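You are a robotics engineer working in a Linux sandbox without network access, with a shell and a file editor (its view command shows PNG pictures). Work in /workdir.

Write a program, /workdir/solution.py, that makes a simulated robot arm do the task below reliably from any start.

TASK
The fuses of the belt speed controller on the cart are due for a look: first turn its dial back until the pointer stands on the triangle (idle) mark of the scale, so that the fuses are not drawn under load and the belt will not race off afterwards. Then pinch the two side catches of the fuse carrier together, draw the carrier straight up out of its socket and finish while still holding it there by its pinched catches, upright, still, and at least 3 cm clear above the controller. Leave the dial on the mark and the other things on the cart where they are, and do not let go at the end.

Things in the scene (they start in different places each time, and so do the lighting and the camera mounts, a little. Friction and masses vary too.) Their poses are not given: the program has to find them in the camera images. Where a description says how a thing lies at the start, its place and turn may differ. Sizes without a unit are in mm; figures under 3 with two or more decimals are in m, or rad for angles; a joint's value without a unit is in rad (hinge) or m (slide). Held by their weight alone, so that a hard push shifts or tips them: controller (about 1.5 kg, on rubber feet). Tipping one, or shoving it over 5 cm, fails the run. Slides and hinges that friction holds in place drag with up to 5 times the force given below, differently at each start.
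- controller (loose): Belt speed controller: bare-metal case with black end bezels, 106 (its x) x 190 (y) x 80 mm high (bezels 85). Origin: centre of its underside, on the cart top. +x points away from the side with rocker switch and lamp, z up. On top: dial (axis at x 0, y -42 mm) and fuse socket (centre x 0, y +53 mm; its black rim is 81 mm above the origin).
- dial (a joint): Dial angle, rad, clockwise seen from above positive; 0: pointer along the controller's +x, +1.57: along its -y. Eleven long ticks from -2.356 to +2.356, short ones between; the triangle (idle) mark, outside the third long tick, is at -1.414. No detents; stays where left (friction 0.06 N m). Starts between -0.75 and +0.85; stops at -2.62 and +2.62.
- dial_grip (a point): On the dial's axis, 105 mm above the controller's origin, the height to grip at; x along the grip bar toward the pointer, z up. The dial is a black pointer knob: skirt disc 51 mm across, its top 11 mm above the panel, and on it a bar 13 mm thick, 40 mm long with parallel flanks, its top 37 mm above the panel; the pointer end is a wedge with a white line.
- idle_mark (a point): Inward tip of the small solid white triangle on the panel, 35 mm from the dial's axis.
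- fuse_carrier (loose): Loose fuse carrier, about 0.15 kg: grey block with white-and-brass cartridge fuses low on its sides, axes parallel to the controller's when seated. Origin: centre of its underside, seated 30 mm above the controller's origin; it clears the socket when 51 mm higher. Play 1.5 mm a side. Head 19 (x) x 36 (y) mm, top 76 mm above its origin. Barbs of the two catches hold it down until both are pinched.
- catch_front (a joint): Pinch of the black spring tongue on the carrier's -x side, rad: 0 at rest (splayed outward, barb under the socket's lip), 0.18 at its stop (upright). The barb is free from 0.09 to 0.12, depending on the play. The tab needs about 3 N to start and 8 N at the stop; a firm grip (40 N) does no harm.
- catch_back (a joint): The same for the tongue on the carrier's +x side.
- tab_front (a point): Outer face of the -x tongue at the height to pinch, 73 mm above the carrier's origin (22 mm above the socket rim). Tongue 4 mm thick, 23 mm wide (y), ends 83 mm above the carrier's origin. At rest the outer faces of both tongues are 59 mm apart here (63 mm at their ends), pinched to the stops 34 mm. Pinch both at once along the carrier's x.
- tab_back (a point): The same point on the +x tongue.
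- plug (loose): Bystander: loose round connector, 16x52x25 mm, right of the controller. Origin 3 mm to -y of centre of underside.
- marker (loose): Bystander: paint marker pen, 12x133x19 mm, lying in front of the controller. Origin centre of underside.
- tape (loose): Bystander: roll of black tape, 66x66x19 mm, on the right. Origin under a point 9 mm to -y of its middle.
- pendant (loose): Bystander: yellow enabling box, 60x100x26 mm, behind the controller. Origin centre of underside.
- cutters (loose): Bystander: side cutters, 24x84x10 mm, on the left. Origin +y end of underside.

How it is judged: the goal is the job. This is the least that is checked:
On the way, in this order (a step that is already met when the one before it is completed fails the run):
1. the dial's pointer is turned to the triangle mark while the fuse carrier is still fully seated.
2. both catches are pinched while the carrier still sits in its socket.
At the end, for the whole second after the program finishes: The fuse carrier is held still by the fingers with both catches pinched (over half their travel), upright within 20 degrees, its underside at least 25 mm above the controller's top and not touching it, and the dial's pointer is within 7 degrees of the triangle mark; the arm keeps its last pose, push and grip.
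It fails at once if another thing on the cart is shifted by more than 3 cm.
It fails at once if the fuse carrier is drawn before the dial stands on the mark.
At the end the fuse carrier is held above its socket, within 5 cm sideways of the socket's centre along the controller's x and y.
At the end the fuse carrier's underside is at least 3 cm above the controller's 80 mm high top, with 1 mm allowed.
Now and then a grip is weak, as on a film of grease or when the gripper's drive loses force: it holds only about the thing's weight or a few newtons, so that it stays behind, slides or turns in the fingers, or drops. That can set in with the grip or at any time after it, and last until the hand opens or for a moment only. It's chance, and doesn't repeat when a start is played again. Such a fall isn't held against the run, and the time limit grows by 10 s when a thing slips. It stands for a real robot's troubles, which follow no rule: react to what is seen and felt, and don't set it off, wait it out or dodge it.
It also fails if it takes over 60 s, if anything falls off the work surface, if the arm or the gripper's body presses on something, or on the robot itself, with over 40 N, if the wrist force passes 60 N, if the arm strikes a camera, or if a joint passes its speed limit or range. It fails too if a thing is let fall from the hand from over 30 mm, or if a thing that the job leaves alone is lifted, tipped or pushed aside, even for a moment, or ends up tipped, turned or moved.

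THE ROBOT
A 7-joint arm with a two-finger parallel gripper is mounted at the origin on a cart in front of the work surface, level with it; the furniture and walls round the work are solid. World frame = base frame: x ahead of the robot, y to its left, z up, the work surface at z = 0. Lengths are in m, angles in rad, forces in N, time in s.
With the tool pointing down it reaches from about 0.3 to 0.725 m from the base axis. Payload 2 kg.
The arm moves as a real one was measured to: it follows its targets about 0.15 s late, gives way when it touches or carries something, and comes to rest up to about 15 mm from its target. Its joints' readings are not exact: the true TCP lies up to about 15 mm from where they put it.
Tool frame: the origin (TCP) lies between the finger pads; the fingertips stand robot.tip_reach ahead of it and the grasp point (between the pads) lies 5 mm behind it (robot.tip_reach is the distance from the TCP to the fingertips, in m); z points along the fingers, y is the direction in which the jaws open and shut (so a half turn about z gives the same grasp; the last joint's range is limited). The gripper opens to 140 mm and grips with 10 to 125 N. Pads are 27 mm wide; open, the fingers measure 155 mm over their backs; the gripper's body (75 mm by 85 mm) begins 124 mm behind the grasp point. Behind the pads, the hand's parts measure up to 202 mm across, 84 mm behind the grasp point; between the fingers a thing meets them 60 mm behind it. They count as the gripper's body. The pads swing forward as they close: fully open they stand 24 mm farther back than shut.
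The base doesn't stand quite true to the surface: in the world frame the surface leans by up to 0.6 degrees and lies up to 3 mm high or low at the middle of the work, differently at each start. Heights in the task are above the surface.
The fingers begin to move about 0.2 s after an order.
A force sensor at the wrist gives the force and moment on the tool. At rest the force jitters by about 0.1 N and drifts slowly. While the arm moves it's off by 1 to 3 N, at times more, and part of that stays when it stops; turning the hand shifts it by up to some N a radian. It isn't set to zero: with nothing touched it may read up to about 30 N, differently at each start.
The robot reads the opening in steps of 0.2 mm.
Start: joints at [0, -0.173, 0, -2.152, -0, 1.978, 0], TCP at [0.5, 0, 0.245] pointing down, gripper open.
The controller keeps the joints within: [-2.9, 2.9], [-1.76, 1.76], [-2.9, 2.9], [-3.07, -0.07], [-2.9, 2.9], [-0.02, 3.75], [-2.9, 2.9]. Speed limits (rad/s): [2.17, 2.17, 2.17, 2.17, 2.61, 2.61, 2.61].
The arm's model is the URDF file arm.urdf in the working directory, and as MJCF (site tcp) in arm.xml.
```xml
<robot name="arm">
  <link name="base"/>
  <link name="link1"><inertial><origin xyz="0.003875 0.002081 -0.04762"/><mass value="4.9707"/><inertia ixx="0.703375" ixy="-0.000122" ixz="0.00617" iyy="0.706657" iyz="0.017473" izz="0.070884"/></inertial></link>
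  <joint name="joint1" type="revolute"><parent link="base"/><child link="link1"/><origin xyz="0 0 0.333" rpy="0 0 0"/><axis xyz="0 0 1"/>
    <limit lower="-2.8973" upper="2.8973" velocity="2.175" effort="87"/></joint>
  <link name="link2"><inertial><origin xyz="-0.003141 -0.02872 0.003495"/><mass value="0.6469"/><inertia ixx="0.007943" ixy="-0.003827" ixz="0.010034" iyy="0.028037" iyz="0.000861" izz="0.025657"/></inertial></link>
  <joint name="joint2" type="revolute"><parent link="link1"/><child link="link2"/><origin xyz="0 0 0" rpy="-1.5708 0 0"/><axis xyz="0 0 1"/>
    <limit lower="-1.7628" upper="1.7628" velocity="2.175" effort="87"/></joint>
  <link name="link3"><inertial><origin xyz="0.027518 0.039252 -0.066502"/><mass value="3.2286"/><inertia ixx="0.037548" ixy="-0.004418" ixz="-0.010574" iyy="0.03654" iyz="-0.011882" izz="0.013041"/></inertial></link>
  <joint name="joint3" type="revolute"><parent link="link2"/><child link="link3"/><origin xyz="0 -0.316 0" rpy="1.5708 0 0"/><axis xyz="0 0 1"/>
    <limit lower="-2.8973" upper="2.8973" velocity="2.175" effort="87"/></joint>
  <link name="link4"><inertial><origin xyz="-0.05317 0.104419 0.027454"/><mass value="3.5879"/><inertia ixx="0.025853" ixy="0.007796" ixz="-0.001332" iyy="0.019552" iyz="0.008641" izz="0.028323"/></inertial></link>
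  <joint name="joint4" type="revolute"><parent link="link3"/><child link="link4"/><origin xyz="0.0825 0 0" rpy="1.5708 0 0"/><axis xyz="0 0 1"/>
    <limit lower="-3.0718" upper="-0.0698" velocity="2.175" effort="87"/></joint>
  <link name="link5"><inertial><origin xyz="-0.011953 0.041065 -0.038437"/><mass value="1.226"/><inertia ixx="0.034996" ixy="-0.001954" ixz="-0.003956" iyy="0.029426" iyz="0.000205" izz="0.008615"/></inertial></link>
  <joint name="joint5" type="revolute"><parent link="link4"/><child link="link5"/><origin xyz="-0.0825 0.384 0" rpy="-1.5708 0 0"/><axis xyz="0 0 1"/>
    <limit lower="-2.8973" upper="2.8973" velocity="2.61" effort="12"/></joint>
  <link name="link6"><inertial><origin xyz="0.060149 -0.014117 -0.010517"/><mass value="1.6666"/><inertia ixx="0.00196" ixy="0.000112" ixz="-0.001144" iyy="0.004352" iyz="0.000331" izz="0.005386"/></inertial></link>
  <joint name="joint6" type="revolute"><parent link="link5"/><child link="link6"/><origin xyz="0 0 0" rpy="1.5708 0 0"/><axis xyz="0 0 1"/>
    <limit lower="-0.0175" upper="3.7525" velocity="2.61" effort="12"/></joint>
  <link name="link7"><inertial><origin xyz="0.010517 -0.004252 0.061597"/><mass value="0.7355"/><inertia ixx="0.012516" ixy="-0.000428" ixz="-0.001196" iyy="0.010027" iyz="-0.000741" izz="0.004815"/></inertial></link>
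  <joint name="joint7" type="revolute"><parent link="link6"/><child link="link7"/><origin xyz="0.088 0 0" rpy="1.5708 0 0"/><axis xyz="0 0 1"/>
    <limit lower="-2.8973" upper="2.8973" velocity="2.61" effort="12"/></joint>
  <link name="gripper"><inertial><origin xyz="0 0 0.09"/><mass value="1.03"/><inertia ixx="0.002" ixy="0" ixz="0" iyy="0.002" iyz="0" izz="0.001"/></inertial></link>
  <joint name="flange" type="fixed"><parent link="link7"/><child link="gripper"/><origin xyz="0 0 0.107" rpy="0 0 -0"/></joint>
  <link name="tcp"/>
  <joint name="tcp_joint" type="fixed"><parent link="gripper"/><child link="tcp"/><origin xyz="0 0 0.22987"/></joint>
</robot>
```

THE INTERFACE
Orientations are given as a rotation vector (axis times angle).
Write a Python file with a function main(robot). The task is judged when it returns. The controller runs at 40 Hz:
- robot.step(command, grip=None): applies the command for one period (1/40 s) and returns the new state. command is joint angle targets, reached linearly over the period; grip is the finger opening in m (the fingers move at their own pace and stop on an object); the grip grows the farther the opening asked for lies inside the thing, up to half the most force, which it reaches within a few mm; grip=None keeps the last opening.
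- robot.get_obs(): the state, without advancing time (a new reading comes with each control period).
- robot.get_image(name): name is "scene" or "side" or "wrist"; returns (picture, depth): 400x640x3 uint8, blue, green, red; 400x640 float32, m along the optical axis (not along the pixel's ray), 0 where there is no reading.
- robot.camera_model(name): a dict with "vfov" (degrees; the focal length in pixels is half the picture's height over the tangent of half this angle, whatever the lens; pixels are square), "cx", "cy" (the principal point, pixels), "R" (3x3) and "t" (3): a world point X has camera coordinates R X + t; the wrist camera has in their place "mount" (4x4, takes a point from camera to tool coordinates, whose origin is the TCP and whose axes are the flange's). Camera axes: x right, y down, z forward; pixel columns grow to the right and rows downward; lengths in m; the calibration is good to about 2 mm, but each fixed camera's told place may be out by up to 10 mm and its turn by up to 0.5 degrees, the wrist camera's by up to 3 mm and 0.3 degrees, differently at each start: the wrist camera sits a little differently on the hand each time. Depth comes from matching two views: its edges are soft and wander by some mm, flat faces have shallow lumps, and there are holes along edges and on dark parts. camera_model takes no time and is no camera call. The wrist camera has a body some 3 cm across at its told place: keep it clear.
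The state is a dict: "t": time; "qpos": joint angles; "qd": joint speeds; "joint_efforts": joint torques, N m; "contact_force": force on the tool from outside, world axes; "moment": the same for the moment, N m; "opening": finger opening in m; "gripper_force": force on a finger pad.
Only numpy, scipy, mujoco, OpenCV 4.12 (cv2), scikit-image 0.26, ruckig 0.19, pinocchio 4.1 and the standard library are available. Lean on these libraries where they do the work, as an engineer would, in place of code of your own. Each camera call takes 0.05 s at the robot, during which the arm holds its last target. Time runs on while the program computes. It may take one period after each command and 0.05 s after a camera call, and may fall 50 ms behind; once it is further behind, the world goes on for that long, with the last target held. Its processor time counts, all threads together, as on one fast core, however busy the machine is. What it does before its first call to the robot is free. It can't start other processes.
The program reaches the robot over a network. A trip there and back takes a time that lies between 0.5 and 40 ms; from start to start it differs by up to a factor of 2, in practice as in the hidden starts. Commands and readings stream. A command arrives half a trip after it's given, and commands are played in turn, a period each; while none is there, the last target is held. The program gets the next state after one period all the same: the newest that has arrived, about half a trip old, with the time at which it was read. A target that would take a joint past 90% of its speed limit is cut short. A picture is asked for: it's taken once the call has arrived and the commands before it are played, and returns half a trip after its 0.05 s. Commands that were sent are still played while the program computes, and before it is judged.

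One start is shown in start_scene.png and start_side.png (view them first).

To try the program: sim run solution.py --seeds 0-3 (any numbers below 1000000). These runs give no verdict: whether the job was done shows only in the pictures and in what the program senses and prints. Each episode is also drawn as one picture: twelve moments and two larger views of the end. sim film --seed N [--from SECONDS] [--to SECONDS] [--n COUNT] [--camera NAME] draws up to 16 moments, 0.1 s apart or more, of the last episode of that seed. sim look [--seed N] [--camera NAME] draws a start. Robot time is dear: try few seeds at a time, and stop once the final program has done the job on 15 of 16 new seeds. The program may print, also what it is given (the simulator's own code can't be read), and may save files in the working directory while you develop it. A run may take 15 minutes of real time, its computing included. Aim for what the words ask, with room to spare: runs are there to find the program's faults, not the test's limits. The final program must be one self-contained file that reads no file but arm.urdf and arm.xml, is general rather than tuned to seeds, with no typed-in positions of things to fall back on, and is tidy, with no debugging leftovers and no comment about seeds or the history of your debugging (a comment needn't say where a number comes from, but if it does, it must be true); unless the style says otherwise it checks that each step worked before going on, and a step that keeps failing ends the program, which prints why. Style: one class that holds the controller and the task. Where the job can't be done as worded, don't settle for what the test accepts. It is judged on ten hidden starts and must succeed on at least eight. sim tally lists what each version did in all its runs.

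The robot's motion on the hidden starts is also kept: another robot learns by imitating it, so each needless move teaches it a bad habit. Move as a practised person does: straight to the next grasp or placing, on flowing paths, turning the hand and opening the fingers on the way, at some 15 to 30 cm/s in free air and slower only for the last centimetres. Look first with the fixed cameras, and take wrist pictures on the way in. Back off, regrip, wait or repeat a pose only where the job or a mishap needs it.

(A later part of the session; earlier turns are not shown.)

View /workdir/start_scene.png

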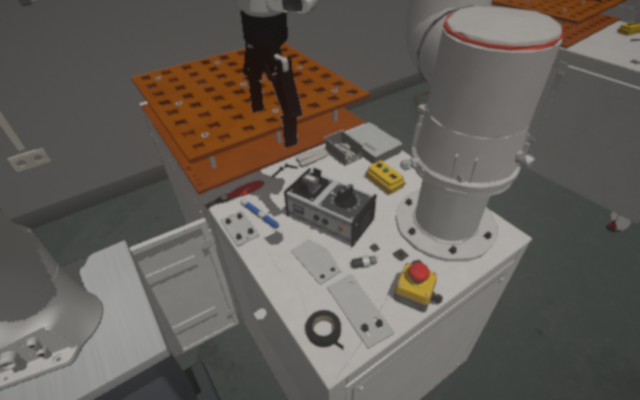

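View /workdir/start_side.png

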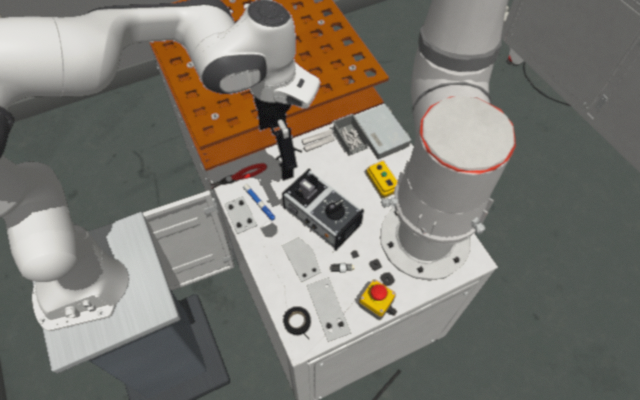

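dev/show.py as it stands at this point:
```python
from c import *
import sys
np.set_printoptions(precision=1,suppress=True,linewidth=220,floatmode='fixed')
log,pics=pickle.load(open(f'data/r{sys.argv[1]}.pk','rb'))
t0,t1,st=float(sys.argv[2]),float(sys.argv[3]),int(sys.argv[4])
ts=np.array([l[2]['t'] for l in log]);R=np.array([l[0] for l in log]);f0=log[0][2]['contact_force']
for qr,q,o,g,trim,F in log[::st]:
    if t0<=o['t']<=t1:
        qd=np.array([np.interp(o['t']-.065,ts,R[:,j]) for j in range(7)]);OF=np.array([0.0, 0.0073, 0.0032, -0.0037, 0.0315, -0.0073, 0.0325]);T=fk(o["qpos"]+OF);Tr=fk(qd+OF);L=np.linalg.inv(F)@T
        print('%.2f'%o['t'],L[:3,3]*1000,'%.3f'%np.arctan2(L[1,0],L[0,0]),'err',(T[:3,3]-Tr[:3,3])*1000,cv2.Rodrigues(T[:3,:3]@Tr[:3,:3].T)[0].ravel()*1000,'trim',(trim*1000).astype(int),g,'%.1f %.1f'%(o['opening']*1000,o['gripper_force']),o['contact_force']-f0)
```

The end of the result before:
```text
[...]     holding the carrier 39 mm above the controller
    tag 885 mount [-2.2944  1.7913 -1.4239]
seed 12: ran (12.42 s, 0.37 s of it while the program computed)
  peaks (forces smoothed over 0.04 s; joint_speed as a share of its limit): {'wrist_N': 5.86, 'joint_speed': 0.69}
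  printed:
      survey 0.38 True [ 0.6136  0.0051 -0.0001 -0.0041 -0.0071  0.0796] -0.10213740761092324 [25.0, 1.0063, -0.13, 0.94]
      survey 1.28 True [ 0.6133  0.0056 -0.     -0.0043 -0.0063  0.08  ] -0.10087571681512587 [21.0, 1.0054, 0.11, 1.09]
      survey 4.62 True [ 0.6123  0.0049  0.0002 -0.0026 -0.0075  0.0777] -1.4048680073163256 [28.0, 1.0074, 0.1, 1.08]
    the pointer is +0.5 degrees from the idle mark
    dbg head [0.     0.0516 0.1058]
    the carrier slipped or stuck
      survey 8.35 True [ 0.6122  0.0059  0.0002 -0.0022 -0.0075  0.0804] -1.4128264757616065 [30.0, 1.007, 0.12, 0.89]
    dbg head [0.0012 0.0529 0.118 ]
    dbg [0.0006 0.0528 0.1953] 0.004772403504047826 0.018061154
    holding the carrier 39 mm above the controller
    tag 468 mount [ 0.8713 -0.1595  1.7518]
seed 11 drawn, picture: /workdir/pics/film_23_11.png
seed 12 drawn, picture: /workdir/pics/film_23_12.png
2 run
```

```bash
cd /workdir; python dev/show.py 299 2.8 5 2 | cut -c1-200;echo; python dev/show.py 299 8.4 12 2 | cut -c1-200; echo; python dev/show.py 468 5.3 11.5 3 | cut -c1-200; sim film --seed 10 --from 8.8 --to 12 --n 16 --camera wrist
```

```text
2.83 [  0.2 -42.7 110.9] 0.440 err [ 0.2 -0.7 -0.1] [ -2.7  -0.5 -19.5] trim [ 0  0  0 -1 -3  1  0] 0.03 10.1 54.1 [ 2.0 -1.6 -1.0]
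2.88 [  0.2 -42.8 110.9] 0.513 err [ 0.2 -0.8 -0.1] [ -2.7  -0.5 -20.8] trim [ 0  0  0 -1 -3  1  0] 0.03 10.1 54.1 [ 1.7 -2.0 -0.5]
2.93 [  0.2 -42.9 110.9] 0.593 err [ 0.2 -0.8 -0.1] [ -2.7  -0.5 -21.8] trim [ 0  0  0 -1 -3  1  0] 0.03 10.1 54.1 [ 2.3 -2.3 -1.2]
2.98 [  0.2 -42.9 110.9] 0.679 err [ 0.2 -0.9 -0.1] [ -2.8  -0.5 -22.2] trim [ 0  0  0 -1 -3  1  0] 0.03 10.1 54.0 [ 2.9 -1.7 -1.4]
3.03 [  0.1 -43.0 110.9] 0.768 err [ 0.2 -0.9 -0.1] [ -2.8  -0.5 -22.2] trim [ 0  0  0 -1 -3  1  0] 0.03 12.4 14.1 [ 4.3 -2.1 -6.4]
3.08 [ -0.3 -42.9 110.6] 0.860 err [-0.3 -0.9 -0.4] [ -2.8   0.3 -19.8] trim [ 0  0  0 -1 -3  1  0] 0.03 24.0 0.0 [-0.0 -0.4 -1.2]
3.13 [ -0.4 -42.9 110.5] 0.951 err [-0.3 -0.9 -0.5] [ -2.8   0.4 -16.9] trim [ 0  0  0 -1 -3  1  0] 0.03 29.7 0.0 [ 0.1 -2.9 -0.5]
3.18 [ -0.4 -42.9 110.5] 1.030 err [-0.3 -0.9 -0.5] [-2.7  0.4 -3.8] trim [ 0  0  0 -1 -3  1  0] 0.084 30.1 0.0 [-0.8 -1.3 -0.9]
3.23 [ -0.4 -42.9 110.5] 1.069 err [-0.3 -0.9 -0.5] [-2.6  0.4 12.3] trim [ 0  0  0 -1 -3  1  0] 0.084 30.1 0.0 [ 0.5 -1.9 -0.2]
3.28 [ -0.4 -42.9 110.5] 1.073 err [-0.3 -0.9 -0.5] [-2.5  0.4 15.9] trim [ 0  0  0 -1 -3  1  0] 0.084 30.1 0.0 [ 0.4 -1.1  0.1]
3.33 [ -0.4 -42.9 110.5] 1.073 err [-0.3 -0.9 -0.5] [-2.5  0.4 15.9] trim [ 0  0  0 -1 -3  1  0] 0.084 30.1 0.0 [ 0.4 -1.1 -0.0]
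3.38 [ -0.4 -42.9 110.5] 1.073 err [-0.3 -0.9 -0.5] [-2.5  0.4 15.9] trim [ 0  0  0 -1 -3  1  0] 0.084 38.0 0.0 [ 0.4 -1.2  0.2]
3.43 [ -0.4 -42.9 110.5] 1.073 err [-0.3 -0.9 -0.5] [-2.5  0.4 15.9] trim [ 0  0  0  0 -3  1  0] 0.084 50.2 0.0 [ 0.3 -1.0  0.1]
3.48 [ -0.4 -42.9 110.5] 1.072 err [-0.3 -0.9 -0.5] [-2.5  0.4 15.8] trim [ 0  0  0  0 -3  1  1] 0.084 62.8 0.0 [ 0.4 -1.5  0.3]
3.53 [ -0.3 -42.9 110.8] 1.068 err [-0.2 -0.9 -0.6] [-2.6 -0.0 11.6] trim [ 0  0  0  0 -3  1  1] 0.084 75.3 0.0 [ 0.3 -0.9 -0.8]
3.58 [ -0.0 -42.9 112.1] 1.064 err [ 0.0 -0.9 -1.0] [-2.7 -0.9  7.3] trim [ 0  0  0  0 -3  1  2] 0.084 83.5 0.0 [ 0.5 -1.5 -1.5]
3.63 [  0.1 -42.9 115.2] 1.061 err [ 0.2 -0.9 -1.3] [-2.8 -1.3  4.2] trim [ 0  0  0  0 -3  1  2] 0.084 84.0 0.0 [ 1.0 -1.2 -1.4]
3.68 [  0.3 -43.0 119.9] 1.059 err [ 0.3 -0.9 -1.4] [-2.8 -1.5  2.1] trim [ 0  0  0  0 -3  1  2] 0.084 84.0 0.0 [ 0.5 -1.7  0.1]
3.73 [  0.4 -43.0 125.8] 1.057 err [ 0.4 -0.9 -1.3] [-2.9 -1.7  0.5] trim [ 0  0  0  0 -2  0  2] 0.084 84.0 0.0 [ 1.4 -1.3  0.4]
3.78 [  0.5 -42.9 132.1] 1.056 err [ 0.5 -0.9 -1.1] [-2.9 -1.8 -0.4] trim [ 0  0  0  0 -2  0  2] 0.084 84.0 0.0 [ 0.6 -1.7  0.9]
3.83 [  0.5 -42.8 138.0] 1.056 err [ 0.5 -0.8 -0.7] [-2.9 -1.7 -0.8] trim [ 0  0  0  0 -2  0  2] 0.084 84.0 0.0 [ 1.0 -2.0  1.8]
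3.88 [  0.5 -42.8 142.8] 1.056 err [ 0.5 -0.7 -0.3] [-2.9 -1.6 -0.7] trim [ 0  0  0  0 -2  0  2] 0.084 84.0 0.0 [ 0.3 -1.5  1.5]
3.93 [  0.4 -42.7 145.9] 1.056 err [ 0.5 -0.7  0.2] [-2.8 -1.5 -0.6] trim [ 0  0  0  0 -2  0  2] 0.084 84.0 0.0 [ 0.8 -1.2  1.5]
3.98 [  0.4 -42.7 147.4] 1.056 err [ 0.5 -0.6  0.6] [-2.8 -1.3 -0.6] trim [ 0  0  0  0 -2  0  2] 0.084 84.0 0.0 [ 0.7 -1.0  0.8]
4.10 [ -0.5 -42.1 148.8] 1.053 err [ 0.4 -0.6  0.7] [-2.7 -0.9 -0.6] trim [ 0  0  0  0 -1  0  1] 0.084 84.0 0.0 [ 0.5 -1.3 -0.1]
4.15 [ -0.5 -42.1 148.8] 1.053 err [ 0.3 -0.6  0.7] [-2.6 -0.9 -0.5] trim [ 0  0  0  0 -1  0  1] 0.084 84.0 0.0 [ 0.5 -1.3 -0.2]
4.20 [ -0.5 -42.2 148.8] 1.052 err [ 0.3 -0.7  0.7] [-2.6 -0.9  3.0] trim [ 0  0  0  0 -1  0  1] 0.084 84.0 0.0 [ 0.3 -1.1 -0.2]
4.25 [ -0.5 -42.3 148.8] 1.038 err [ 0.3 -0.7  0.8] [-2.5 -0.8  6.8] trim [ 0  0  0  0 -1  0  1] 0.084 84.0 0.0 [ 0.2 -1.0 -0.0]
4.30 [ -0.5 -42.4 148.8] 1.007 err [ 0.2 -0.8  0.9] [-2.4 -0.8 10.5] trim [ 0  0  0  0 -1  0  1] 0.084 84.0 0.0 [-0.2 -0.7  0.5]
4.35 [ -0.6 -42.5 148.8] 0.961 err [-0.0 -0.8  1.0] [-2.4 -0.6 12.2] trim [ 0  0  0  0 -1  0  1] 0.084 84.0 0.0 [-0.3 -1.2 -0.4]
4.40 [ -0.7 -42.5 148.5] 0.906 err [-0.2 -0.8  1.0] [-2.3 -0.1 11.5] trim [ 0  0  0  0 -1  0  1] 0.084 84.0 0.0 [-0.0 -1.2  0.3]
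4.45 [ -0.8 -42.5 148.1] 0.850 err [-0.5 -0.7  0.7] [-2.2  0.7  8.9] trim [0 0 0 0 0 0 2] 0.084 84.0 0.0 [-0.0 -2.3 -0.0]
4.50 [ -0.8 -42.5 147.5] 0.802 err [-0.7 -0.6  0.4] [-2.2  1.3  4.6] trim [0 0 0 0 0 0 2] 0.084 84.0 0.0 [-1.0 -1.7 -0.2]
4.55 [ -0.7 -42.5 147.1] 0.769 err [-0.6 -0.6  0.0] [-2.2  1.3 -0.9] trim [0 0 0 0 0 0 2] 0.084 84.0 0.0 [-0.0 -1.6  0.1]
4.66 [ -0.2 -42.7 146.3] 0.748 err [-0.3 -0.6 -0.5] [-2.3  0.8 -6.7] trim [0 0 0 0 0 0 1] 0.058 84.0 0.0 [ 0.0 -1.2 -0.3]
4.71 [ -0.1 -42.7 146.2] 0.748 err [-0.2 -0.6 -0.6] [-2.3  0.7 -6.6] trim [0 0 0 0 0 0 1] 0.058 84.0 0.0 [ 0.1 -1.1 -0.4]
4.76 [ -0.1 -42.7 146.1] 0.749 err [-0.1 -0.6 -0.5] [-2.2  0.6 -6.1] trim [0 0 0 0 0 0 0] 0.058 84.0 0.0 [-0.1 -1.0 -0.0]
4.81 [  0.1 -42.8 145.8] 0.751 err [ 0.0 -0.6 -0.1] [-1.9  0.7 -4.9] trim [0 0 0 0 0 0 0] 0.058 84.0 0.0 [ 0.0 -1.1  0.5]
4.86 [  0.3 -42.8 144.9] 0.754 err [ 0.3 -0.7  0.4] [-1.4  0.5 -4.1] trim [0 0 0 0 0 0 0] 0.058 76.1 0.0 [ 0.6 -1.0  0.7]
4.91 [  0.4 -42.8 142.8] 0.758 err [ 0.4 -0.7  0.7] [-0.7  0.3 -3.5] trim [0 0 0 0 0 0 0] 0.058 63.7 0.0 [ 0.0 -0.8  0.6]
4.96 [  0.3 -42.8 139.7] 0.761 err [ 0.3 -0.7  0.8] [-0.1  0.3 -3.0] trim [0 0 0 0 0 0 0] 0.058 58.1 0.0 [ 0.6 -1.1  0.2]

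8.42 [  1.5  53.0 107.3] 1.571 err [1.5 0.1 3.2] [ 0.1 -5.7  0.6] trim [ 0  0  0 -1  1  1  0] 0.029 30.4 36.8 [ 1.0 -1.6  3.3]
8.47 [  1.5  53.0 107.3] 1.571 err [1.5 0.1 3.2] [ 0.1 -5.6  0.6] trim [ 0  0  0 -1  1  1  0] 0.029 30.4 36.8 [ 1.2 -1.7  3.6]
8.52 [  1.5  53.0 107.3] 1.571 err [1.5 0.1 3.1] [ 0.1 -5.6  0.6] trim [ 0  0  0 -1  1  1  0] 0.029 30.4 36.8 [ 1.2 -1.5  3.6]
8.57 [  1.5  53.0 107.3] 1.571 err [1.5 0.1 2.4] [ 0.1 -5.8  0.6] trim [ 0  0  0 -1  1  1  0] 0.029 30.4 36.7 [ 1.0 -1.7  2.7]
8.62 [  1.5  53.0 107.5] 1.571 err [1.5 0.1 1.1] [ 0.1 -5.4  0.6] trim [ 0  0  0 -1  1  1  0] 0.029 30.4 36.6 [ 1.4 -1.5 -0.8]
8.67 [  0.7  53.0 107.8] 1.571 err [ 0.7  0.1 -1.2] [-0.1 -2.3  0.6] trim [ 0  0  0 -1  1  1  0] 0.029 30.4 36.6 [ 0.7 -1.8 -2.3]
8.72 [ -0.1  53.0 109.1] 1.571 err [-0.2  0.0 -3.6] [-0.3  1.1  0.6] trim [ 0  0  0 -1  1  1  0] 0.029 30.4 36.6 [ 0.5 -1.3 -3.4]
8.77 [ -0.4  53.0 112.3] 1.571 err [-0.5  0.1 -5.3] [-0.4  2.8  0.7] trim [ 0  0  0 -1  1  1  0] 0.029 30.4 36.6 [ 0.8 -1.6 -4.2]
8.82 [ -0.3  53.1 117.4] 1.572 err [-0.3  0.1 -6.1] [-0.4  3.2  0.8] trim [ 0  0  0 -1  1  0  0] 0.07 30.4 36.6 [ 1.0 -1.2 -4.2]
8.87 [ -0.2  53.2 124.2] 1.572 err [-0.2  0.2 -6.2] [-0.4  3.3  0.8] trim [0 0 0 0 1 0 0] 0.07 30.4 36.6 [ 0.1 -1.3 -3.6]
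8.92 [ -0.1  53.2 132.3] 1.572 err [-0.1  0.3 -5.7] [-0.3  3.1  0.9] trim [0 0 0 0 1 0 0] 0.07 30.4 36.6 [-0.3 -0.8 -3.8]
8.97 [  0.0  53.3 141.1] 1.572 err [-0.1  0.3 -4.9] [-0.3  2.5  1.0] trim [ 0 -1  0  0  1  0  0] 0.07 30.4 36.6 [ 0.2 -1.1 -3.0]
9.02 [ -0.0  53.3 150.2] 1.572 err [-0.1  0.4 -4.1] [-0.2  1.9  1.1] trim [ 0 -1  0  0  1  0  0] 0.07 32.8 16.4 [ 0.5 -0.6 -1.4]
9.07 [ -0.1  53.3 159.2] 1.572 err [-0.2  0.3 -3.3] [-0.2  1.5  1.0] trim [ 0 -1  0  0  1  0  0] 0.07 44.5 5.0 [ 0.3 -1.9 -1.1]
9.12 [ -0.3  53.2 167.6] 1.572 err [-0.4  0.2 -2.7] [-0.2  1.3  0.9] trim [ 0 -1  0  0  1  0  0] 0.07 57.0 3.2 [ 1.3 -1.5 -0.4]
9.17 [ -0.4  53.2 174.3] 1.572 err [-0.5  0.2 -1.8] [-0.2  1.2  0.8] trim [ 0 -1  0  0  1  0  0] 0.07 68.5 0.0 [ 1.1 -0.9  3.1]
9.22 [ -0.1  53.1 177.9] 1.571 err [-0.1  0.1 -0.1] [-0.1  0.1  0.7] trim [ 0 -1  0  0  1  0  0] 0.07 69.9 0.0 [ 1.1 -1.5  2.0]
9.27 [  0.2  53.1 179.0] 1.571 err [0.2 0.1 1.1] [-0.1 -1.0  0.6] trim [ 0 -1  0  0  1  0  0] 0.07 70.1 0.0 [ 0.9 -1.9  0.2]
9.32 [  0.2  53.1 179.1] 1.571 err [0.2 0.1 1.8] [-0.1 -1.2  0.6] trim [ 0 -1  0  0  1  0  0] 0.029 70.1 0.0 [ 1.2 -1.6 -0.5]
9.37 [ -0.2  53.1 178.5] 1.571 err [-0.2  0.0  2.5] [-0.1 -0.2  0.6] trim [ 0 -1  0  0  1  0  0] 0.029 70.1 0.0 [ 0.8 -1.6  0.5]
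9.42 [ -0.4  53.1 176.7] 1.571 err [-0.4  0.0  2.9] [-0.1 -0.1  0.6] trim [ 0 -1  0  0  1  0  0] 0.029 70.1 0.0 [ 0.6 -1.9  1.1]
9.47 [ -0.5  53.0 173.5] 1.571 err [-0.5 -0.0  2.8] [-0.1 -0.2  0.5] trim [ 0 -1  0  0  1  0  0] 0.029 70.1 0.0 [ 0.7 -2.2  0.3]
9.52 [ -0.4  53.0 169.1] 1.571 err [-0.4 -0.0  2.3] [-0.1  0.0  0.5] trim [ 0 -1  0  0  1  0  0] 0.029 67.7 0.0 [ 0.3 -1.6  0.8]
9.57 [ -0.3  52.9 163.7] 1.571 err [-0.3 -0.1  1.8] [-0.2  0.3  0.4] trim [ 0 -1  0  0  1  0  0] 0.029 55.9 0.0 [ 0.2 -1.6  0.4]
9.62 [ -0.2  52.9 157.7] 1.571 err [-0.2 -0.1  1.3] [-0.2  0.6  0.2] trim [0 0 0 0 1 0 0] 0.029 43.5 0.0 [ 0.3 -1.3  0.3]
9.67 [ -0.0  52.8 151.3] 1.571 err [ 0.0 -0.2  0.9] [-0.3  0.8  0.1] trim [0 0 0 0 1 0 0] 0.029 31.2 0.0 [ 0.9 -0.9  0.3]
9.72 [  0.1  52.8 144.7] 1.571 err [ 0.1 -0.2  0.6] [-0.3  1.0 -0.1] trim [0 0 0 0 1 0 0] 0.029 29.1 0.0 [ 1.3 -1.5  0.2]
9.77 [  0.2  52.7 138.3] 1.571 err [ 0.2 -0.2  0.5] [-0.3  1.0 -0.2] trim [ 0  0  0 -1  1  0  0] 0.029 29.1 0.0 [ 0.6 -1.9 -0.2]
9.82 [  0.3  52.7 133.1] 1.570 err [ 0.3 -0.3  0.2] [-0.3  0.7 -0.4] trim [ 0 -1  0 -1  1  1  0] 0.084 29.1 0.0 [ 0.1 -1.7 -2.2]
9.87 [  0.2  52.7 130.9] 1.570 err [ 0.2 -0.3 -0.4] [-0.3  0.6 -0.4] trim [ 0 -1  0 -1  1  1  0] 0.084 29.1 0.0 [ 0.7 -1.5 -2.0]
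9.92 [  0.0  52.7 130.6] 1.570 err [ 0.0 -0.3 -0.7] [-0.3  0.7 -0.4] trim [ 0 -1  0 -1  1  1  0] 0.084 29.1 0.0 [ 1.4 -1.5  0.5]
9.97 [  0.1  52.8 130.5] 1.570 err [ 0.1 -0.2 -0.8] [-0.2  0.6 -0.4] trim [ 0 -1  0 -1  1  1  0] 0.084 29.1 0.0 [ 0.5 -1.7  0.0]
10.02 [  0.1  52.8 130.5] 1.571 err [ 0.1 -0.1 -0.8] [-0.2  0.6 -0.2] trim [ 0 -1  0 -1  1  1  0] 0.084 37.0 0.0 [ 0.7 -1.5 -0.1]
10.07 [ -0.2  52.9 130.3] 1.571 err [-0.2 -0.1 -1.0] [-0.2  1.0 -0.2] trim [ 0 -1  0 -1  1  1  0] 0.084 47.2 62.5 [ 0.4 -1.8 -0.4]
10.12 [ -0.6  53.0 129.9] 1.571 err [-0.6 -0.0 -1.4] [-0.2  1.9 -0.1] trim [ 0 -1  0 -1  1  1  0] 0.084 47.2 62.2 [ 0.6 -1.6 -1.7]
10.17 [ -0.9  53.0 129.7] 1.571 err [-0.9 -0.0 -1.7] [-0.2  2.6 -0.0] trim [ 0 -1  0 -1  1  1  0] 0.084 47.2 62.3 [ 1.1 -1.7 -0.9]
10.22 [ -0.8  53.0 129.9] 1.571 err [-0.8 -0.0 -1.7] [-0.2  2.1 -0.0] trim [ 0 -1  0 -1  1  0  0] 0.084 47.2 62.2 [ 0.8 -1.6 -2.0]
10.27 [ -0.7  53.0 130.3] 1.571 err [-0.7  0.0 -1.7] [-0.1  1.5 -0.0] trim [ 0 -1  0 -1  1  0  0] 0.084 47.2 62.2 [ 0.6 -1.8 -1.8]
10.32 [ -0.6  53.0 130.9] 1.571 err [-0.6  0.0 -1.8] [-0.1  0.9 -0.0] trim [ 0 -1  0 -1  1  0  0] 0.084 47.2 62.2 [ 0.7 -1.6 -1.9]
10.37 [ -0.6  53.0 131.8] 1.571 err [-0.6  0.0 -1.9] [-0.1  1.0  0.0] trim [ 0 -1  0  0  1  0  0] 0.084 47.2 62.2 [ 1.4 -1.7 -2.2]
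10.47 [ -0.5  51.6 134.4] 1.569 err [-0.5  0.0 -1.7] [-0.1  1.1  0.0] trim [ 0 -1  0  0  1  0  0] 0.084 47.2 62.2 [ 1.1 -1.9 -2.1]
10.53 [ -0.4  51.6 135.6] 1.569 err [-0.4  0.0 -1.6] [-0.1  1.0  0.0] trim [ 0 -1  0  0  1  0  0] 0.084 47.2 62.2 [ 1.1 -1.9 -1.9]
10.57 [ -0.4  51.6 136.6] 1.569 err [-0.4  0.0 -1.6] [-0.1  1.0  0.0] trim [ 0 -2  0  0  1  0  0] 0.084 47.2 62.2 [ 1.1 -1.6 -2.0]
10.62 [ -0.4  51.6 137.3] 1.569 err [-0.3 -0.1 -1.4] [-0.1  1.1 -0.1] trim [ 0 -2  0  0  1  0  0] 0.084 47.2 62.2 [ 1.1 -1.6 -1.5]
10.68 [ -0.4  51.7 137.4] 1.569 err [-0.3 -0.4 -1.0] [ 0.0  1.2 -0.4] trim [ 0 -2  0  0  1  0  0] 0.084 47.2 62.2 [ 0.9 -1.7 -2.0]
10.72 [ -0.7  51.8 137.1] 1.569 err [-0.5 -0.7 -0.1] [ 0.1  1.9 -0.6] trim [ 0 -2  0  0  1  0  0] 0.084 47.2 62.2 [ 1.1 -1.7 -1.1]
10.78 [ -1.1  52.2 136.0] 1.569 err [-0.9 -0.9  0.9] [ 0.2  2.3 -0.5] trim [ 0 -2  0  0  1  0  0] 0.084 47.2 62.2 [ 0.5 -1.9 -0.4]
10.82 [ -1.2  52.6 134.0] 1.570 err [-0.9 -0.9  1.5] [ 0.3  1.4 -0.3] trim [ 0 -2  0  0  1  0  0] 0.084 47.2 62.3 [ 0.4 -3.4 -0.9]
10.88 [ -1.1  52.7 131.1] 1.570 err [-0.8 -1.0  1.5] [ 0.3  0.9 -0.7] trim [ 0 -2  0  0  1  0  0] 0.084 47.2 62.3 [ 0.1 -3.1 -1.5]
10.93 [ -0.7  52.7 129.0] 1.570 err [-0.4 -1.2  2.4] [ 0.4  0.0 -1.2] trim [ 0 -1  0  0  1  0  0] 0.084 47.4 64.6 [-3.5 -3.0 11.0]
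10.97 [ -0.6  52.6 129.2] 1.569 err [-0.2 -1.2  5.2] [ 0.4 -0.5 -1.6] trim [ 0 -1  0  0  1  0  0] 0.084 47.4 64.4 [-0.9 -3.3  9.3]
11.03 [ -0.6  52.6 129.2] 1.569 err [-0.2 -1.2  7.4] [ 0.4 -0.5 -1.7] trim [ 0 -1  0  0  1  1  0] 0.084 47.4 64.4 [-1.2 -3.3  8.8]
11.07 [ -0.6  52.6 129.2] 1.569 err [-0.2 -1.2  9.0] [ 0.4 -0.5 -1.8] trim [0 0 0 0 1 1 0] 0.084 47.4 64.3 [-1.2 -3.5  9.0]
11.12 [ -0.6  52.6 129.1] 1.569 err [-0.2 -1.2  9.6] [ 0.4 -0.5 -1.8] trim [ 0  0  0 -1  1  2  0] 0.084 47.4 64.4 [-0.9 -3.5  9.1]
11.18 [ -0.6  52.6 129.1] 1.569 err [-0.3 -1.2  9.7] [ 0.4 -0.4 -1.9] trim [ 0  0  0 -1  1  2  0] 0.084 47.4 64.4 [-0.7 -3.5  9.9]
11.22 [ -0.7  52.6 129.1] 1.569 err [-0.3 -1.2  9.6] [ 0.4 -0.3 -1.9] trim [ 0  0  0 -2  1  3  0] 0.084 47.4 64.5 [-0.9 -3.5 10.5]
11.28 [ -0.7  52.6 129.0] 1.569 err [-0.3 -1.2  9.6] [ 0.4 -0.3 -1.9] trim [ 0  1  0 -2  1  3  0] 0.084 47.4 64.5 [-0.9 -3.6 11.0]
11.32 [ -0.7  52.6 129.0] 1.569 err [-0.3 -1.2  9.6] [ 0.4 -0.3 -1.9] trim [ 0  1  0 -2  1  4  0] 0.084 47.4 64.5 [-0.9 -3.5 11.2]
11.38 [ -0.7  52.6 129.0] 1.569 err [-0.3 -1.2  9.6] [ 0.4 -0.3 -1.9] trim [ 0  2  0 -3  1  4  0] 0.084 47.4 64.5 [-0.8 -3.5 11.6]
11.43 [ -0.7  52.6 129.0] 1.569 err [-0.3 -1.2  9.5] [ 0.4 -0.3 -1.9] trim [ 0  2  0 -3  1  5  0] 0.084 47.4 64.6 [-0.9 -3.6 12.0]
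11.47 [ -0.7  52.6 129.0] 1.569 err [-0.3 -1.2  9.5] [ 0.4 -0.3 -1.9] trim [ 0  3  0 -4  1  5  0] 0.084 47.4 64.6 [-0.9 -3.6 12.5]
11.53 [ -0.7  52.6 128.9] 1.569 err [-0.3 -1.2  9.5] [ 0.4 -0.3 -1.9] trim [ 0  3  0 -4  1  6  0] 0.084 47.4 64.6 [-0.9 -3.7 12.9]
11.57 [ -0.7  52.7 128.9] 1.569 err [-0.4 -1.2  9.5] [ 0.3 -0.3 -1.9] trim [ 0  4  0 -4  1  6  0] 0.084 47.4 64.7 [-0.9 -3.6 13.2]
11.62 [ -0.7  52.7 128.9] 1.569 err [-0.4 -1.2  9.5] [ 0.3 -0.3 -1.9] trim [ 1  4  0 -5  1  7  0] 0.084 47.4 64.7 [-0.8 -3.7 13.7]
11.68 [ -0.7  52.7 128.9] 1.569 err [-0.4 -1.2  9.4] [ 0.2 -0.3 -1.8] trim [ 1  5  0 -5  1  7  0] 0.084 47.4 64.7 [-1.0 -3.8 14.1]
11.72 [ -0.7  52.7 128.9] 1.569 err [-0.4 -1.2  9.4] [ 0.2 -0.3 -1.8] trim [ 1  5  0 -5  1  8  0] 0.084 47.4 64.8 [-0.9 -3.8 14.4]
11.78 [ -0.8  52.7 128.9] 1.569 err [-0.4 -1.2  9.4] [ 0.1 -0.3 -1.8] trim [ 1  6  0 -6  1  8  0] 0.084 47.4 64.8 [-0.8 -3.8 14.9]
11.82 [ -0.8  52.7 128.8] 1.569 err [-0.4 -1.2  9.4] [ 0.0 -0.3 -1.7] trim [ 1  6  0 -6  1  9  0] 0.084 47.4 64.8 [-1.1 -3.7 15.0]
11.88 [ -0.8  52.7 128.8] 1.569 err [-0.4 -1.2  9.4] [-0.1 -0.3 -1.7] trim [ 1  7  0 -7  1  9  0] 0.084 47.4 64.9 [-1.1 -3.9 15.5]
11.93 [ -0.8  52.7 128.8] 1.569 err [-0.4 -1.2  9.4] [-0.2 -0.3 -1.6] trim [ 1  7  0 -7  1 10  0] 0.084 47.4 64.9 [-1.0 -3.8 15.8]
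11.97 [ -0.8  52.7 128.8] 1.569 err [-0.4 -1.1  9.3] [-0.3 -0.3 -1.6] trim [ 1  8  0 -7  1 10  0] 0.084 47.4 64.9 [-1.1 -4.0 16.1]

5.34 [  0.1  53.0 104.9] 1.572 err [ 0.1  0.0 -0.5] [-1.2  0.3  1.5] trim [ 0  0  0 -1 -2  2  0] 0.029 84.0 0.0 [ 1.1 -0.5 -0.6]
5.42 [  0.1  52.6 103.6] 1.572 err [ 0.1 -0.3 -0.5] [-1.2  0.2  0.8] trim [ 0  0  0 -1 -2  2  0] 0.029 84.0 0.0 [ 0.8 -0.4 -0.4]
5.49 [  0.0  52.5 103.5] 1.571 err [ 0.1 -0.5 -0.5] [-1.2  0.1  0.6] trim [ 0  0  0 -1 -2  1  0] 0.029 76.1 0.0 [ 0.7 -0.6  0.1]
5.57 [  0.1  52.5 103.6] 1.571 err [ 0.1 -0.5 -0.4] [-1.1 -0.0  0.5] trim [ 0  0  0 -1 -2  1  0] 0.029 57.6 4.5 [ 1.1 -0.1  7.9]
5.64 [  1.2  52.5 106.5] 1.571 err [ 1.3 -0.4  2.5] [-0.7 -4.7  0.5] trim [ 0  0  0 -1 -2  1  0] 0.029 39.0 6.4 [ 1.0 -0.1  1.6]
5.72 [  1.0  52.5 107.3] 1.571 err [ 1.0 -0.4  3.3] [-0.6 -5.3  0.5] trim [ 0  0  0 -1 -2  1  0] 0.029 30.4 37.3 [ 1.6 -0.8 -0.2]
5.79 [  0.9  52.5 107.3] 1.571 err [ 0.9 -0.5  3.3] [-0.7 -5.2  0.5] trim [ 0  0  0 -1 -2  1  0] 0.029 30.4 37.7 [ 1.5 -0.4  2.2]
5.87 [  0.9  52.5 107.3] 1.571 err [ 0.9 -0.5  3.2] [-0.7 -5.2  0.5] trim [ 0  0  0  0 -2  1  0] 0.029 30.4 37.8 [ 1.7 -0.6  2.5]
5.94 [  1.0  52.5 107.4] 1.571 err [ 1.0 -0.4  2.5] [-0.6 -5.4  0.5] trim [ 0  0  0  0 -2  1  0] 0.029 30.4 37.7 [ 1.4 -0.5  0.0]
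6.02 [  0.4  52.4 107.6] 1.571 err [ 0.5 -0.5  0.1] [-0.9 -3.1  0.5] trim [ 0  1  0  0 -1  1  0] 0.029 30.4 37.6 [ 0.8 -0.5 -1.9]
6.09 [ -0.2  52.4 109.5] 1.571 err [-0.2 -0.6 -3.3] [-1.3  1.0  0.5] trim [ 0  0  0  0 -1  1  0] 0.029 30.4 37.6 [ 1.1 -1.0 -1.8]
6.17 [ -0.3  52.4 115.1] 1.571 err [-0.2 -0.6 -5.4] [-1.6  2.8  0.4] trim [ 0  0  0  0 -1  1  0] 0.029 30.4 37.6 [ 0.7 -0.4 -2.2]
6.24 [  0.1  52.3 124.6] 1.571 err [ 0.1 -0.6 -5.8] [-1.7  2.8  0.3] trim [ 0  0  0  0 -1  1  0] 0.029 30.4 37.6 [ 0.4  0.3 -1.6]
6.32 [  0.4  52.2 137.0] 1.571 err [ 0.4 -0.6 -4.9] [-1.8  2.0  0.1] trim [ 0  0  0  0 -1  0  0] 0.029 30.4 37.6 [ 0.3 -0.7 -2.3]
6.39 [  0.4  52.1 150.5] 1.571 err [ 0.5 -0.6 -3.7] [-1.8  1.1 -0.0] trim [ 0  0  0  0 -1  0  0] 0.029 30.4 37.6 [ 1.0 -0.8 -1.6]
6.47 [  0.2  52.0 163.8] 1.571 err [ 0.3 -0.7 -2.7] [-1.9  0.5 -0.2] trim [ 0  0  0  0 -1  0  0] 0.029 30.4 37.6 [ 1.9 -0.4 -1.1]
6.54 [ -0.1  51.9 175.6] 1.571 err [ 0.0 -0.7 -2.0] [-2.0  0.2 -0.3] trim [ 0 -1  0  0  0  0  0] 0.029 30.4 37.6 [ 0.2 -0.3 -1.3]
6.62 [ -0.2  51.8 185.4] 1.570 err [-0.2 -0.7 -1.6] [-2.1  0.2 -0.4] trim [ 0 -1  0  0  0  0  0] 0.029 30.4 37.6 [ 1.4 -0.3 -0.6]
6.69 [ -0.3  51.9 192.7] 1.571 err [-0.2 -0.6 -1.4] [-2.2  0.3 -0.2] trim [ 0 -1  0  0  0  0  0] 0.029 30.4 37.6 [ 0.6 -0.8  0.6]
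6.77 [ -0.2  51.9 197.5] 1.571 err [-0.2 -0.6 -1.1] [-2.2  0.4  0.1] trim [ 0 -1  0  0  0  0  0] 0.07 30.4 37.6 [ 1.3 -0.4  0.1]
6.84 [ -0.1  52.0 199.9] 1.571 err [-0.1 -0.5 -0.8] [-2.1  0.5  0.2] trim [ 0 -1  0  0  0  0  0] 0.07 30.4 37.6 [ 1.3 -0.4 -1.0]
6.92 [ -0.0  52.0 200.6] 1.571 err [-0.0 -0.4 -0.6] [-1.9  0.5  0.4] trim [ 0 -1  0  0  0  0  0] 0.07 32.8 16.7 [ 1.2 -0.1 -1.1]
6.99 [ -0.1  52.1 200.6] 1.571 err [-0.1 -0.4 -0.6] [-1.8  0.7  0.4] trim [ 0 -1  0  0  0  0  0] 0.07 50.7 4.1 [ 1.0 -0.3 -0.9]
7.07 [ -0.1  52.1 200.7] 1.571 err [-0.0 -0.4 -0.5] [-1.6  0.6  0.5] trim [ 0 -1  0  0  0  0  0] 0.07 68.5 0.0 [ 1.4 -0.3 -0.3]
7.14 [  0.5  52.1 201.6] 1.571 err [ 0.5 -0.3  0.4] [-1.4 -1.0  0.5] trim [ 0 -1  0  0  0  0  0] 0.07 70.1 0.0 [ 0.6 -0.6  0.4]
7.22 [  0.6  52.2 202.1] 1.571 err [ 0.6 -0.2  1.4] [-1.1 -1.9  0.5] trim [ 0 -1  0  0  0  0  0] 0.029 70.1 0.0 [ 0.9 -0.4  0.7]
7.29 [  0.1  52.2 201.4] 1.571 err [ 0.1 -0.2  2.2] [-1.0 -0.9  0.5] trim [ 0 -1  0  0  0  0  0] 0.029 70.1 0.0 [ 0.7 -0.6  0.7]
7.37 [ -0.3  52.3 198.6] 1.571 err [-0.3 -0.2  2.5] [-0.9 -0.7  0.5] trim [ 0 -1  0  0  0  0  0] 0.029 70.1 0.0 [ 0.9 -0.9  0.9]
7.44 [ -0.3  52.3 193.7] 1.571 err [-0.3 -0.1  2.3] [-0.8 -0.6  0.5] trim [ 0 -1  0  0  0  0  0] 0.029 62.2 0.0 [ 1.4 -1.2  1.2]
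7.52 [ -0.1  52.4 186.9] 1.571 err [-0.1 -0.1  1.8] [-0.8 -0.2  0.6] trim [ 0 -1  0  0  0  0  0] 0.029 43.5 0.0 [ 1.7 -0.2  0.9]
7.59 [  0.2  52.5 178.6] 1.571 err [0.1 0.0 1.3] [-0.7  0.1  0.7] trim [0 0 0 0 0 0 0] 0.029 29.4 0.0 [ 1.4 -0.7  1.9]
7.67 [  0.4  52.5 169.4] 1.572 err [0.4 0.1 1.0] [-0.7  0.4  0.7] trim [0 0 0 0 0 0 0] 0.029 29.1 0.0 [ 0.7 -0.9  0.6]
7.74 [  0.5  52.6 162.4] 1.572 err [0.5 0.2 0.2] [-0.6  0.2  0.8] trim [0 0 0 0 1 1 0] 0.084 29.1 0.0 [ 1.1 -0.7 -1.9]
7.82 [  0.2  52.6 161.2] 1.572 err [ 0.2  0.1 -0.6] [-0.6  0.4  0.8] trim [ 0 -1  0  0  1  1  0] 0.084 29.1 0.0 [ 1.4 -0.1  0.6]
7.89 [  0.3  52.6 161.2] 1.572 err [ 0.3  0.2 -0.6] [-0.6  0.3  0.8] trim [ 0 -1  0  0  1  1  0] 0.084 31.4 0.0 [ 1.1 -0.5  0.1]
7.97 [  0.3  52.6 161.2] 1.572 err [ 0.3  0.1 -0.6] [-0.6  0.2  0.8] trim [ 0 -1  0  0  1  0  0] 0.084 49.2 0.0 [ 1.1 -0.4  0.2]
8.04 [  0.3  52.5 161.4] 1.572 err [ 0.3  0.1 -0.3] [-0.5 -0.1  0.7] trim [ 0 -1  0  0  1  0  0] 0.084 68.0 0.0 [ 0.9 -0.3  0.2]
8.12 [  0.2  52.5 161.8] 1.571 err [0.2 0.0 0.0] [-0.5 -0.6  0.6] trim [ 0 -1  0  0  1  0  0] 0.084 83.3 0.0 [ 0.9 -0.5  0.3]
8.19 [  0.1  52.4 162.1] 1.571 err [ 0.1 -0.1  0.4] [-0.4 -1.0  0.5] trim [ 0 -1  0  0  1  0  0] 0.084 84.0 0.0 [ 1.1 -0.3  0.1]
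8.27 [ -0.1  52.5 162.2] 1.571 err [-0.1 -0.1  0.6] [-0.3 -1.0  0.5] trim [ 0 -1  0  0  1  0  0] 0.084 84.0 0.0 [ 1.0 -0.6  0.3]
8.40 [ -0.1  51.5 162.1] 1.569 err [-0.2 -0.3  0.8] [-0.2 -0.8  0.4] trim [ 0 -1  0  0  1  0  0] 0.084 84.0 0.0 [ 1.0 -0.5  0.2]
8.47 [ -0.1  51.5 162.1] 1.568 err [-0.2 -0.4  0.9] [-0.1 -0.8  0.4] trim [ 0 -1  0  0  1  0  0] 0.084 84.0 0.0 [ 0.9 -0.5  0.3]
8.55 [ -0.3  51.6 161.2] 1.568 err [-0.5 -0.6  1.0] [-0.2  0.5 -0.1] trim [0 0 0 0 1 0 0] 0.084 84.0 0.0 [ 0.5 -0.4  0.7]
8.62 [  0.2  51.6 158.6] 1.568 err [-0.3 -0.7  1.2] [-0.2  1.1 -0.8] trim [0 0 0 0 1 1 0] 0.084 84.0 0.0 [ 0.4 -0.6  0.9]
8.70 [  1.0  52.0 153.7] 1.569 err [ 0.2 -0.7  1.0] [-0.2  0.7 -1.3] trim [0 0 0 0 1 1 0] 0.084 84.0 0.0 [ 1.2 -0.6  0.9]
8.78 [  1.4  52.6 146.8] 1.570 err [ 0.2 -0.3  0.7] [-0.2  0.8 -0.9] trim [ 0  0  0 -1  1  1  0] 0.084 84.0 0.0 [0.6 0.0 0.3]
8.85 [  1.4  53.1 139.0] 1.571 err [0.2 0.2 0.5] [-0.1  0.9 -0.2] trim [ 0  0  0 -1  1  1  0] 0.084 84.0 0.0 [ 1.3 -0.2 -0.3]
8.93 [  1.4  53.4 131.3] 1.571 err [0.1 0.5 0.3] [-0.0  0.8  0.3] trim [ 0  0  0 -1  1  1  0] 0.084 84.0 0.0 [ 0.9 -1.0 -0.2]
9.00 [  1.3  53.5 124.7] 1.571 err [0.1 0.6 0.2] [0.0 0.7 0.3] trim [ 0  0  0 -1  1  1  0] 0.084 84.0 0.0 [ 1.3 -0.8 -0.4]
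9.07 [  1.2  53.5 119.7] 1.571 err [-0.1  0.6  0.1] [0.1 0.5 0.4] trim [ 0  0  0 -1  1  1  0] 0.029 84.0 0.0 [ 1.7 -0.2 -0.4]
9.15 [  1.0  53.5 116.8] 1.571 err [-0.2  0.6 -0.0] [0.1 0.4 0.4] trim [ 0  0  0 -1  1  1  0] 0.029 84.0 0.0 [ 1.3 -0.9 -1.1]
9.22 [  0.9  53.5 115.8] 1.571 err [-0.3  0.6 -0.2] [0.2 0.3 0.4] trim [ 0  0  0 -1  1  1  0] 0.029 84.0 0.0 [ 1.0 -0.7  0.0]
9.30 [  0.9  53.4 115.8] 1.571 err [-0.3  0.5 -0.2] [0.2 0.2 0.2] trim [ 0  0  0 -1  1  1  0] 0.029 69.9 0.0 [ 1.1 -0.5  0.1]
9.38 [  1.7  53.2 116.4] 1.571 err [0.4 0.4 0.4] [ 0.3 -1.3 -0.1] trim [ 0  0  0 -1  1  1  0] 0.029 51.4 4.9 [0.5 0.0 4.9]
9.45 [  2.4  53.1 117.2] 1.571 err [1.1 0.3 1.2] [ 0.4 -2.4 -0.3] trim [ 0  0  0 -1  1  1  0] 0.029 32.8 12.9 [-5.3 -0.9  3.2]
9.53 [  0.9  53.0 115.4] 1.570 err [-0.3  0.1 -0.6] [-0.0  2.1 -0.5] trim [ 0  0  0 -1  1  1  0] 0.029 30.4 37.2 [ 1.3 -0.6 -1.4]
9.60 [  0.4  52.9 114.0] 1.570 err [-0.8 -0.1 -1.9] [-0.2  4.3 -0.7] trim [ 0 -1  0 -1  1  2  0] 0.029 30.4 37.3 [ 1.3 -0.4 -1.4]
9.68 [  0.3  52.8 113.7] 1.570 err [-0.9 -0.1 -2.4] [-0.3  4.8 -0.7] trim [ 0 -1  0 -1  1  2  0] 0.029 30.4 37.3 [ 1.5 -0.5 -1.2]
9.75 [  0.7  52.8 114.8] 1.570 err [-0.5 -0.1 -2.4] [-0.1  3.1 -0.7] trim [ 0 -1  0 -1  1  2  0] 0.029 30.4 37.3 [ 1.0 -0.5 -2.0]
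9.82 [  1.1  52.8 117.6] 1.570 err [ 0.0 -0.1 -2.5] [ 0.1  0.3 -0.7] trim [ 0 -2  0 -1  1  2  0] 0.029 30.4 37.3 [ 1.2 -0.3 -2.3]
9.90 [  0.9  52.8 122.8] 1.570 err [-0.2 -0.2 -2.4] [ 0.1  0.0 -0.8] trim [ 0 -2  0 -1  1  1 -1] 0.029 30.4 37.3 [ 1.0 -1.0 -2.1]
9.97 [  0.8  52.7 130.2] 1.570 err [-0.2 -0.2 -2.2] [ 0.1 -0.3 -0.7] trim [ 0 -2  0 -1  1  1 -1] 0.029 30.4 37.3 [ 0.9 -0.6 -1.7]
10.05 [  0.7  52.7 139.2] 1.570 err [-0.1 -0.3 -2.0] [ 0.0 -0.6 -0.6] trim [ 0 -2  0 -1  1  1 -1] 0.029 30.4 37.3 [ 1.8 -1.9 -1.7]
10.12 [  0.6  52.6 149.3] 1.570 err [-0.0 -0.4 -1.9] [-0.1 -0.8 -0.5] trim [ 0 -2  0 -1  1  1 -1] 0.029 30.4 37.3 [ 1.6 -0.4 -2.0]
10.20 [  0.5  52.5 159.7] 1.570 err [-0.0 -0.5 -1.8] [-0.2 -0.8 -0.4] trim [ 0 -2  0  0  1  1 -1] 0.029 30.4 37.3 [ 0.6 -1.2 -1.5]
10.28 [  0.3  52.5 169.9] 1.570 err [ 0.0 -0.5 -1.7] [-0.2 -0.8 -0.4] trim [ 0 -2  0  0  1  1 -1] 0.029 30.4 37.3 [ 1.7 -0.8 -1.7]
10.35 [  0.2  52.6 179.0] 1.571 err [ 0.0 -0.5 -1.5] [-0.3 -0.8 -0.2] trim [ 0 -2  0  0  1  0 -1] 0.029 30.4 37.3 [ 1.3 -0.4 -1.3]
10.43 [  0.1  52.8 186.6] 1.571 err [ 0.0 -0.2 -1.1] [-0.4 -0.8  0.2] trim [ 0 -2  0  0  1  0 -1] 0.029 30.4 37.3 [ 0.7 -0.5 -0.8]
10.50 [  0.1  53.1 192.3] 1.571 err [ 0.0  0.0 -0.7] [-0.4 -0.8  0.7] trim [ 0 -2  0  0  1  0 -1] 0.029 30.4 37.3 [ 0.7 -0.3 -0.6]
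10.57 [  0.0  53.3 195.8] 1.572 err [-0.0  0.2 -0.3] [-0.5 -0.7  0.9] trim [ 0 -2  0  0  1  0 -1] 0.029 30.4 37.3 [ 1.2 -0.3 -1.0]
10.65 [  0.0  53.3 197.3] 1.572 err [-0.0  0.2  0.0] [-0.5 -0.6  0.9] trim [ 0 -2  0  0  1  0 -1] 0.029 30.4 37.3 [ 0.8 -0.5 -1.0]
10.72 [  0.0  53.3 197.5] 1.572 err [-0.0  0.2  0.1] [-0.5 -0.5  0.9] trim [ 0 -2  0  0  1  0 -1] 0.029 30.4 37.3 [ 0.9 -0.7 -1.4]
10.86 [ -0.0  53.3 197.5] 1.572 err [-0.1  0.2  0.1] [-0.5 -0.3  0.9] trim [ 0 -2  0  0  1  0 -1] 0.029 30.4 37.3 [ 1.1 -0.4 -1.1]
10.93 [ -0.1  53.3 197.5] 1.572 err [-0.1  0.2  0.1] [-0.5 -0.3  0.9] trim [ 0 -2  0  0  1  0 -1] 0.029 30.4 37.3 [ 1.0 -0.6 -1.3]
picture: /workdir/pics/part_1_10.png
```

View /workdir/pics/part_1_10.png

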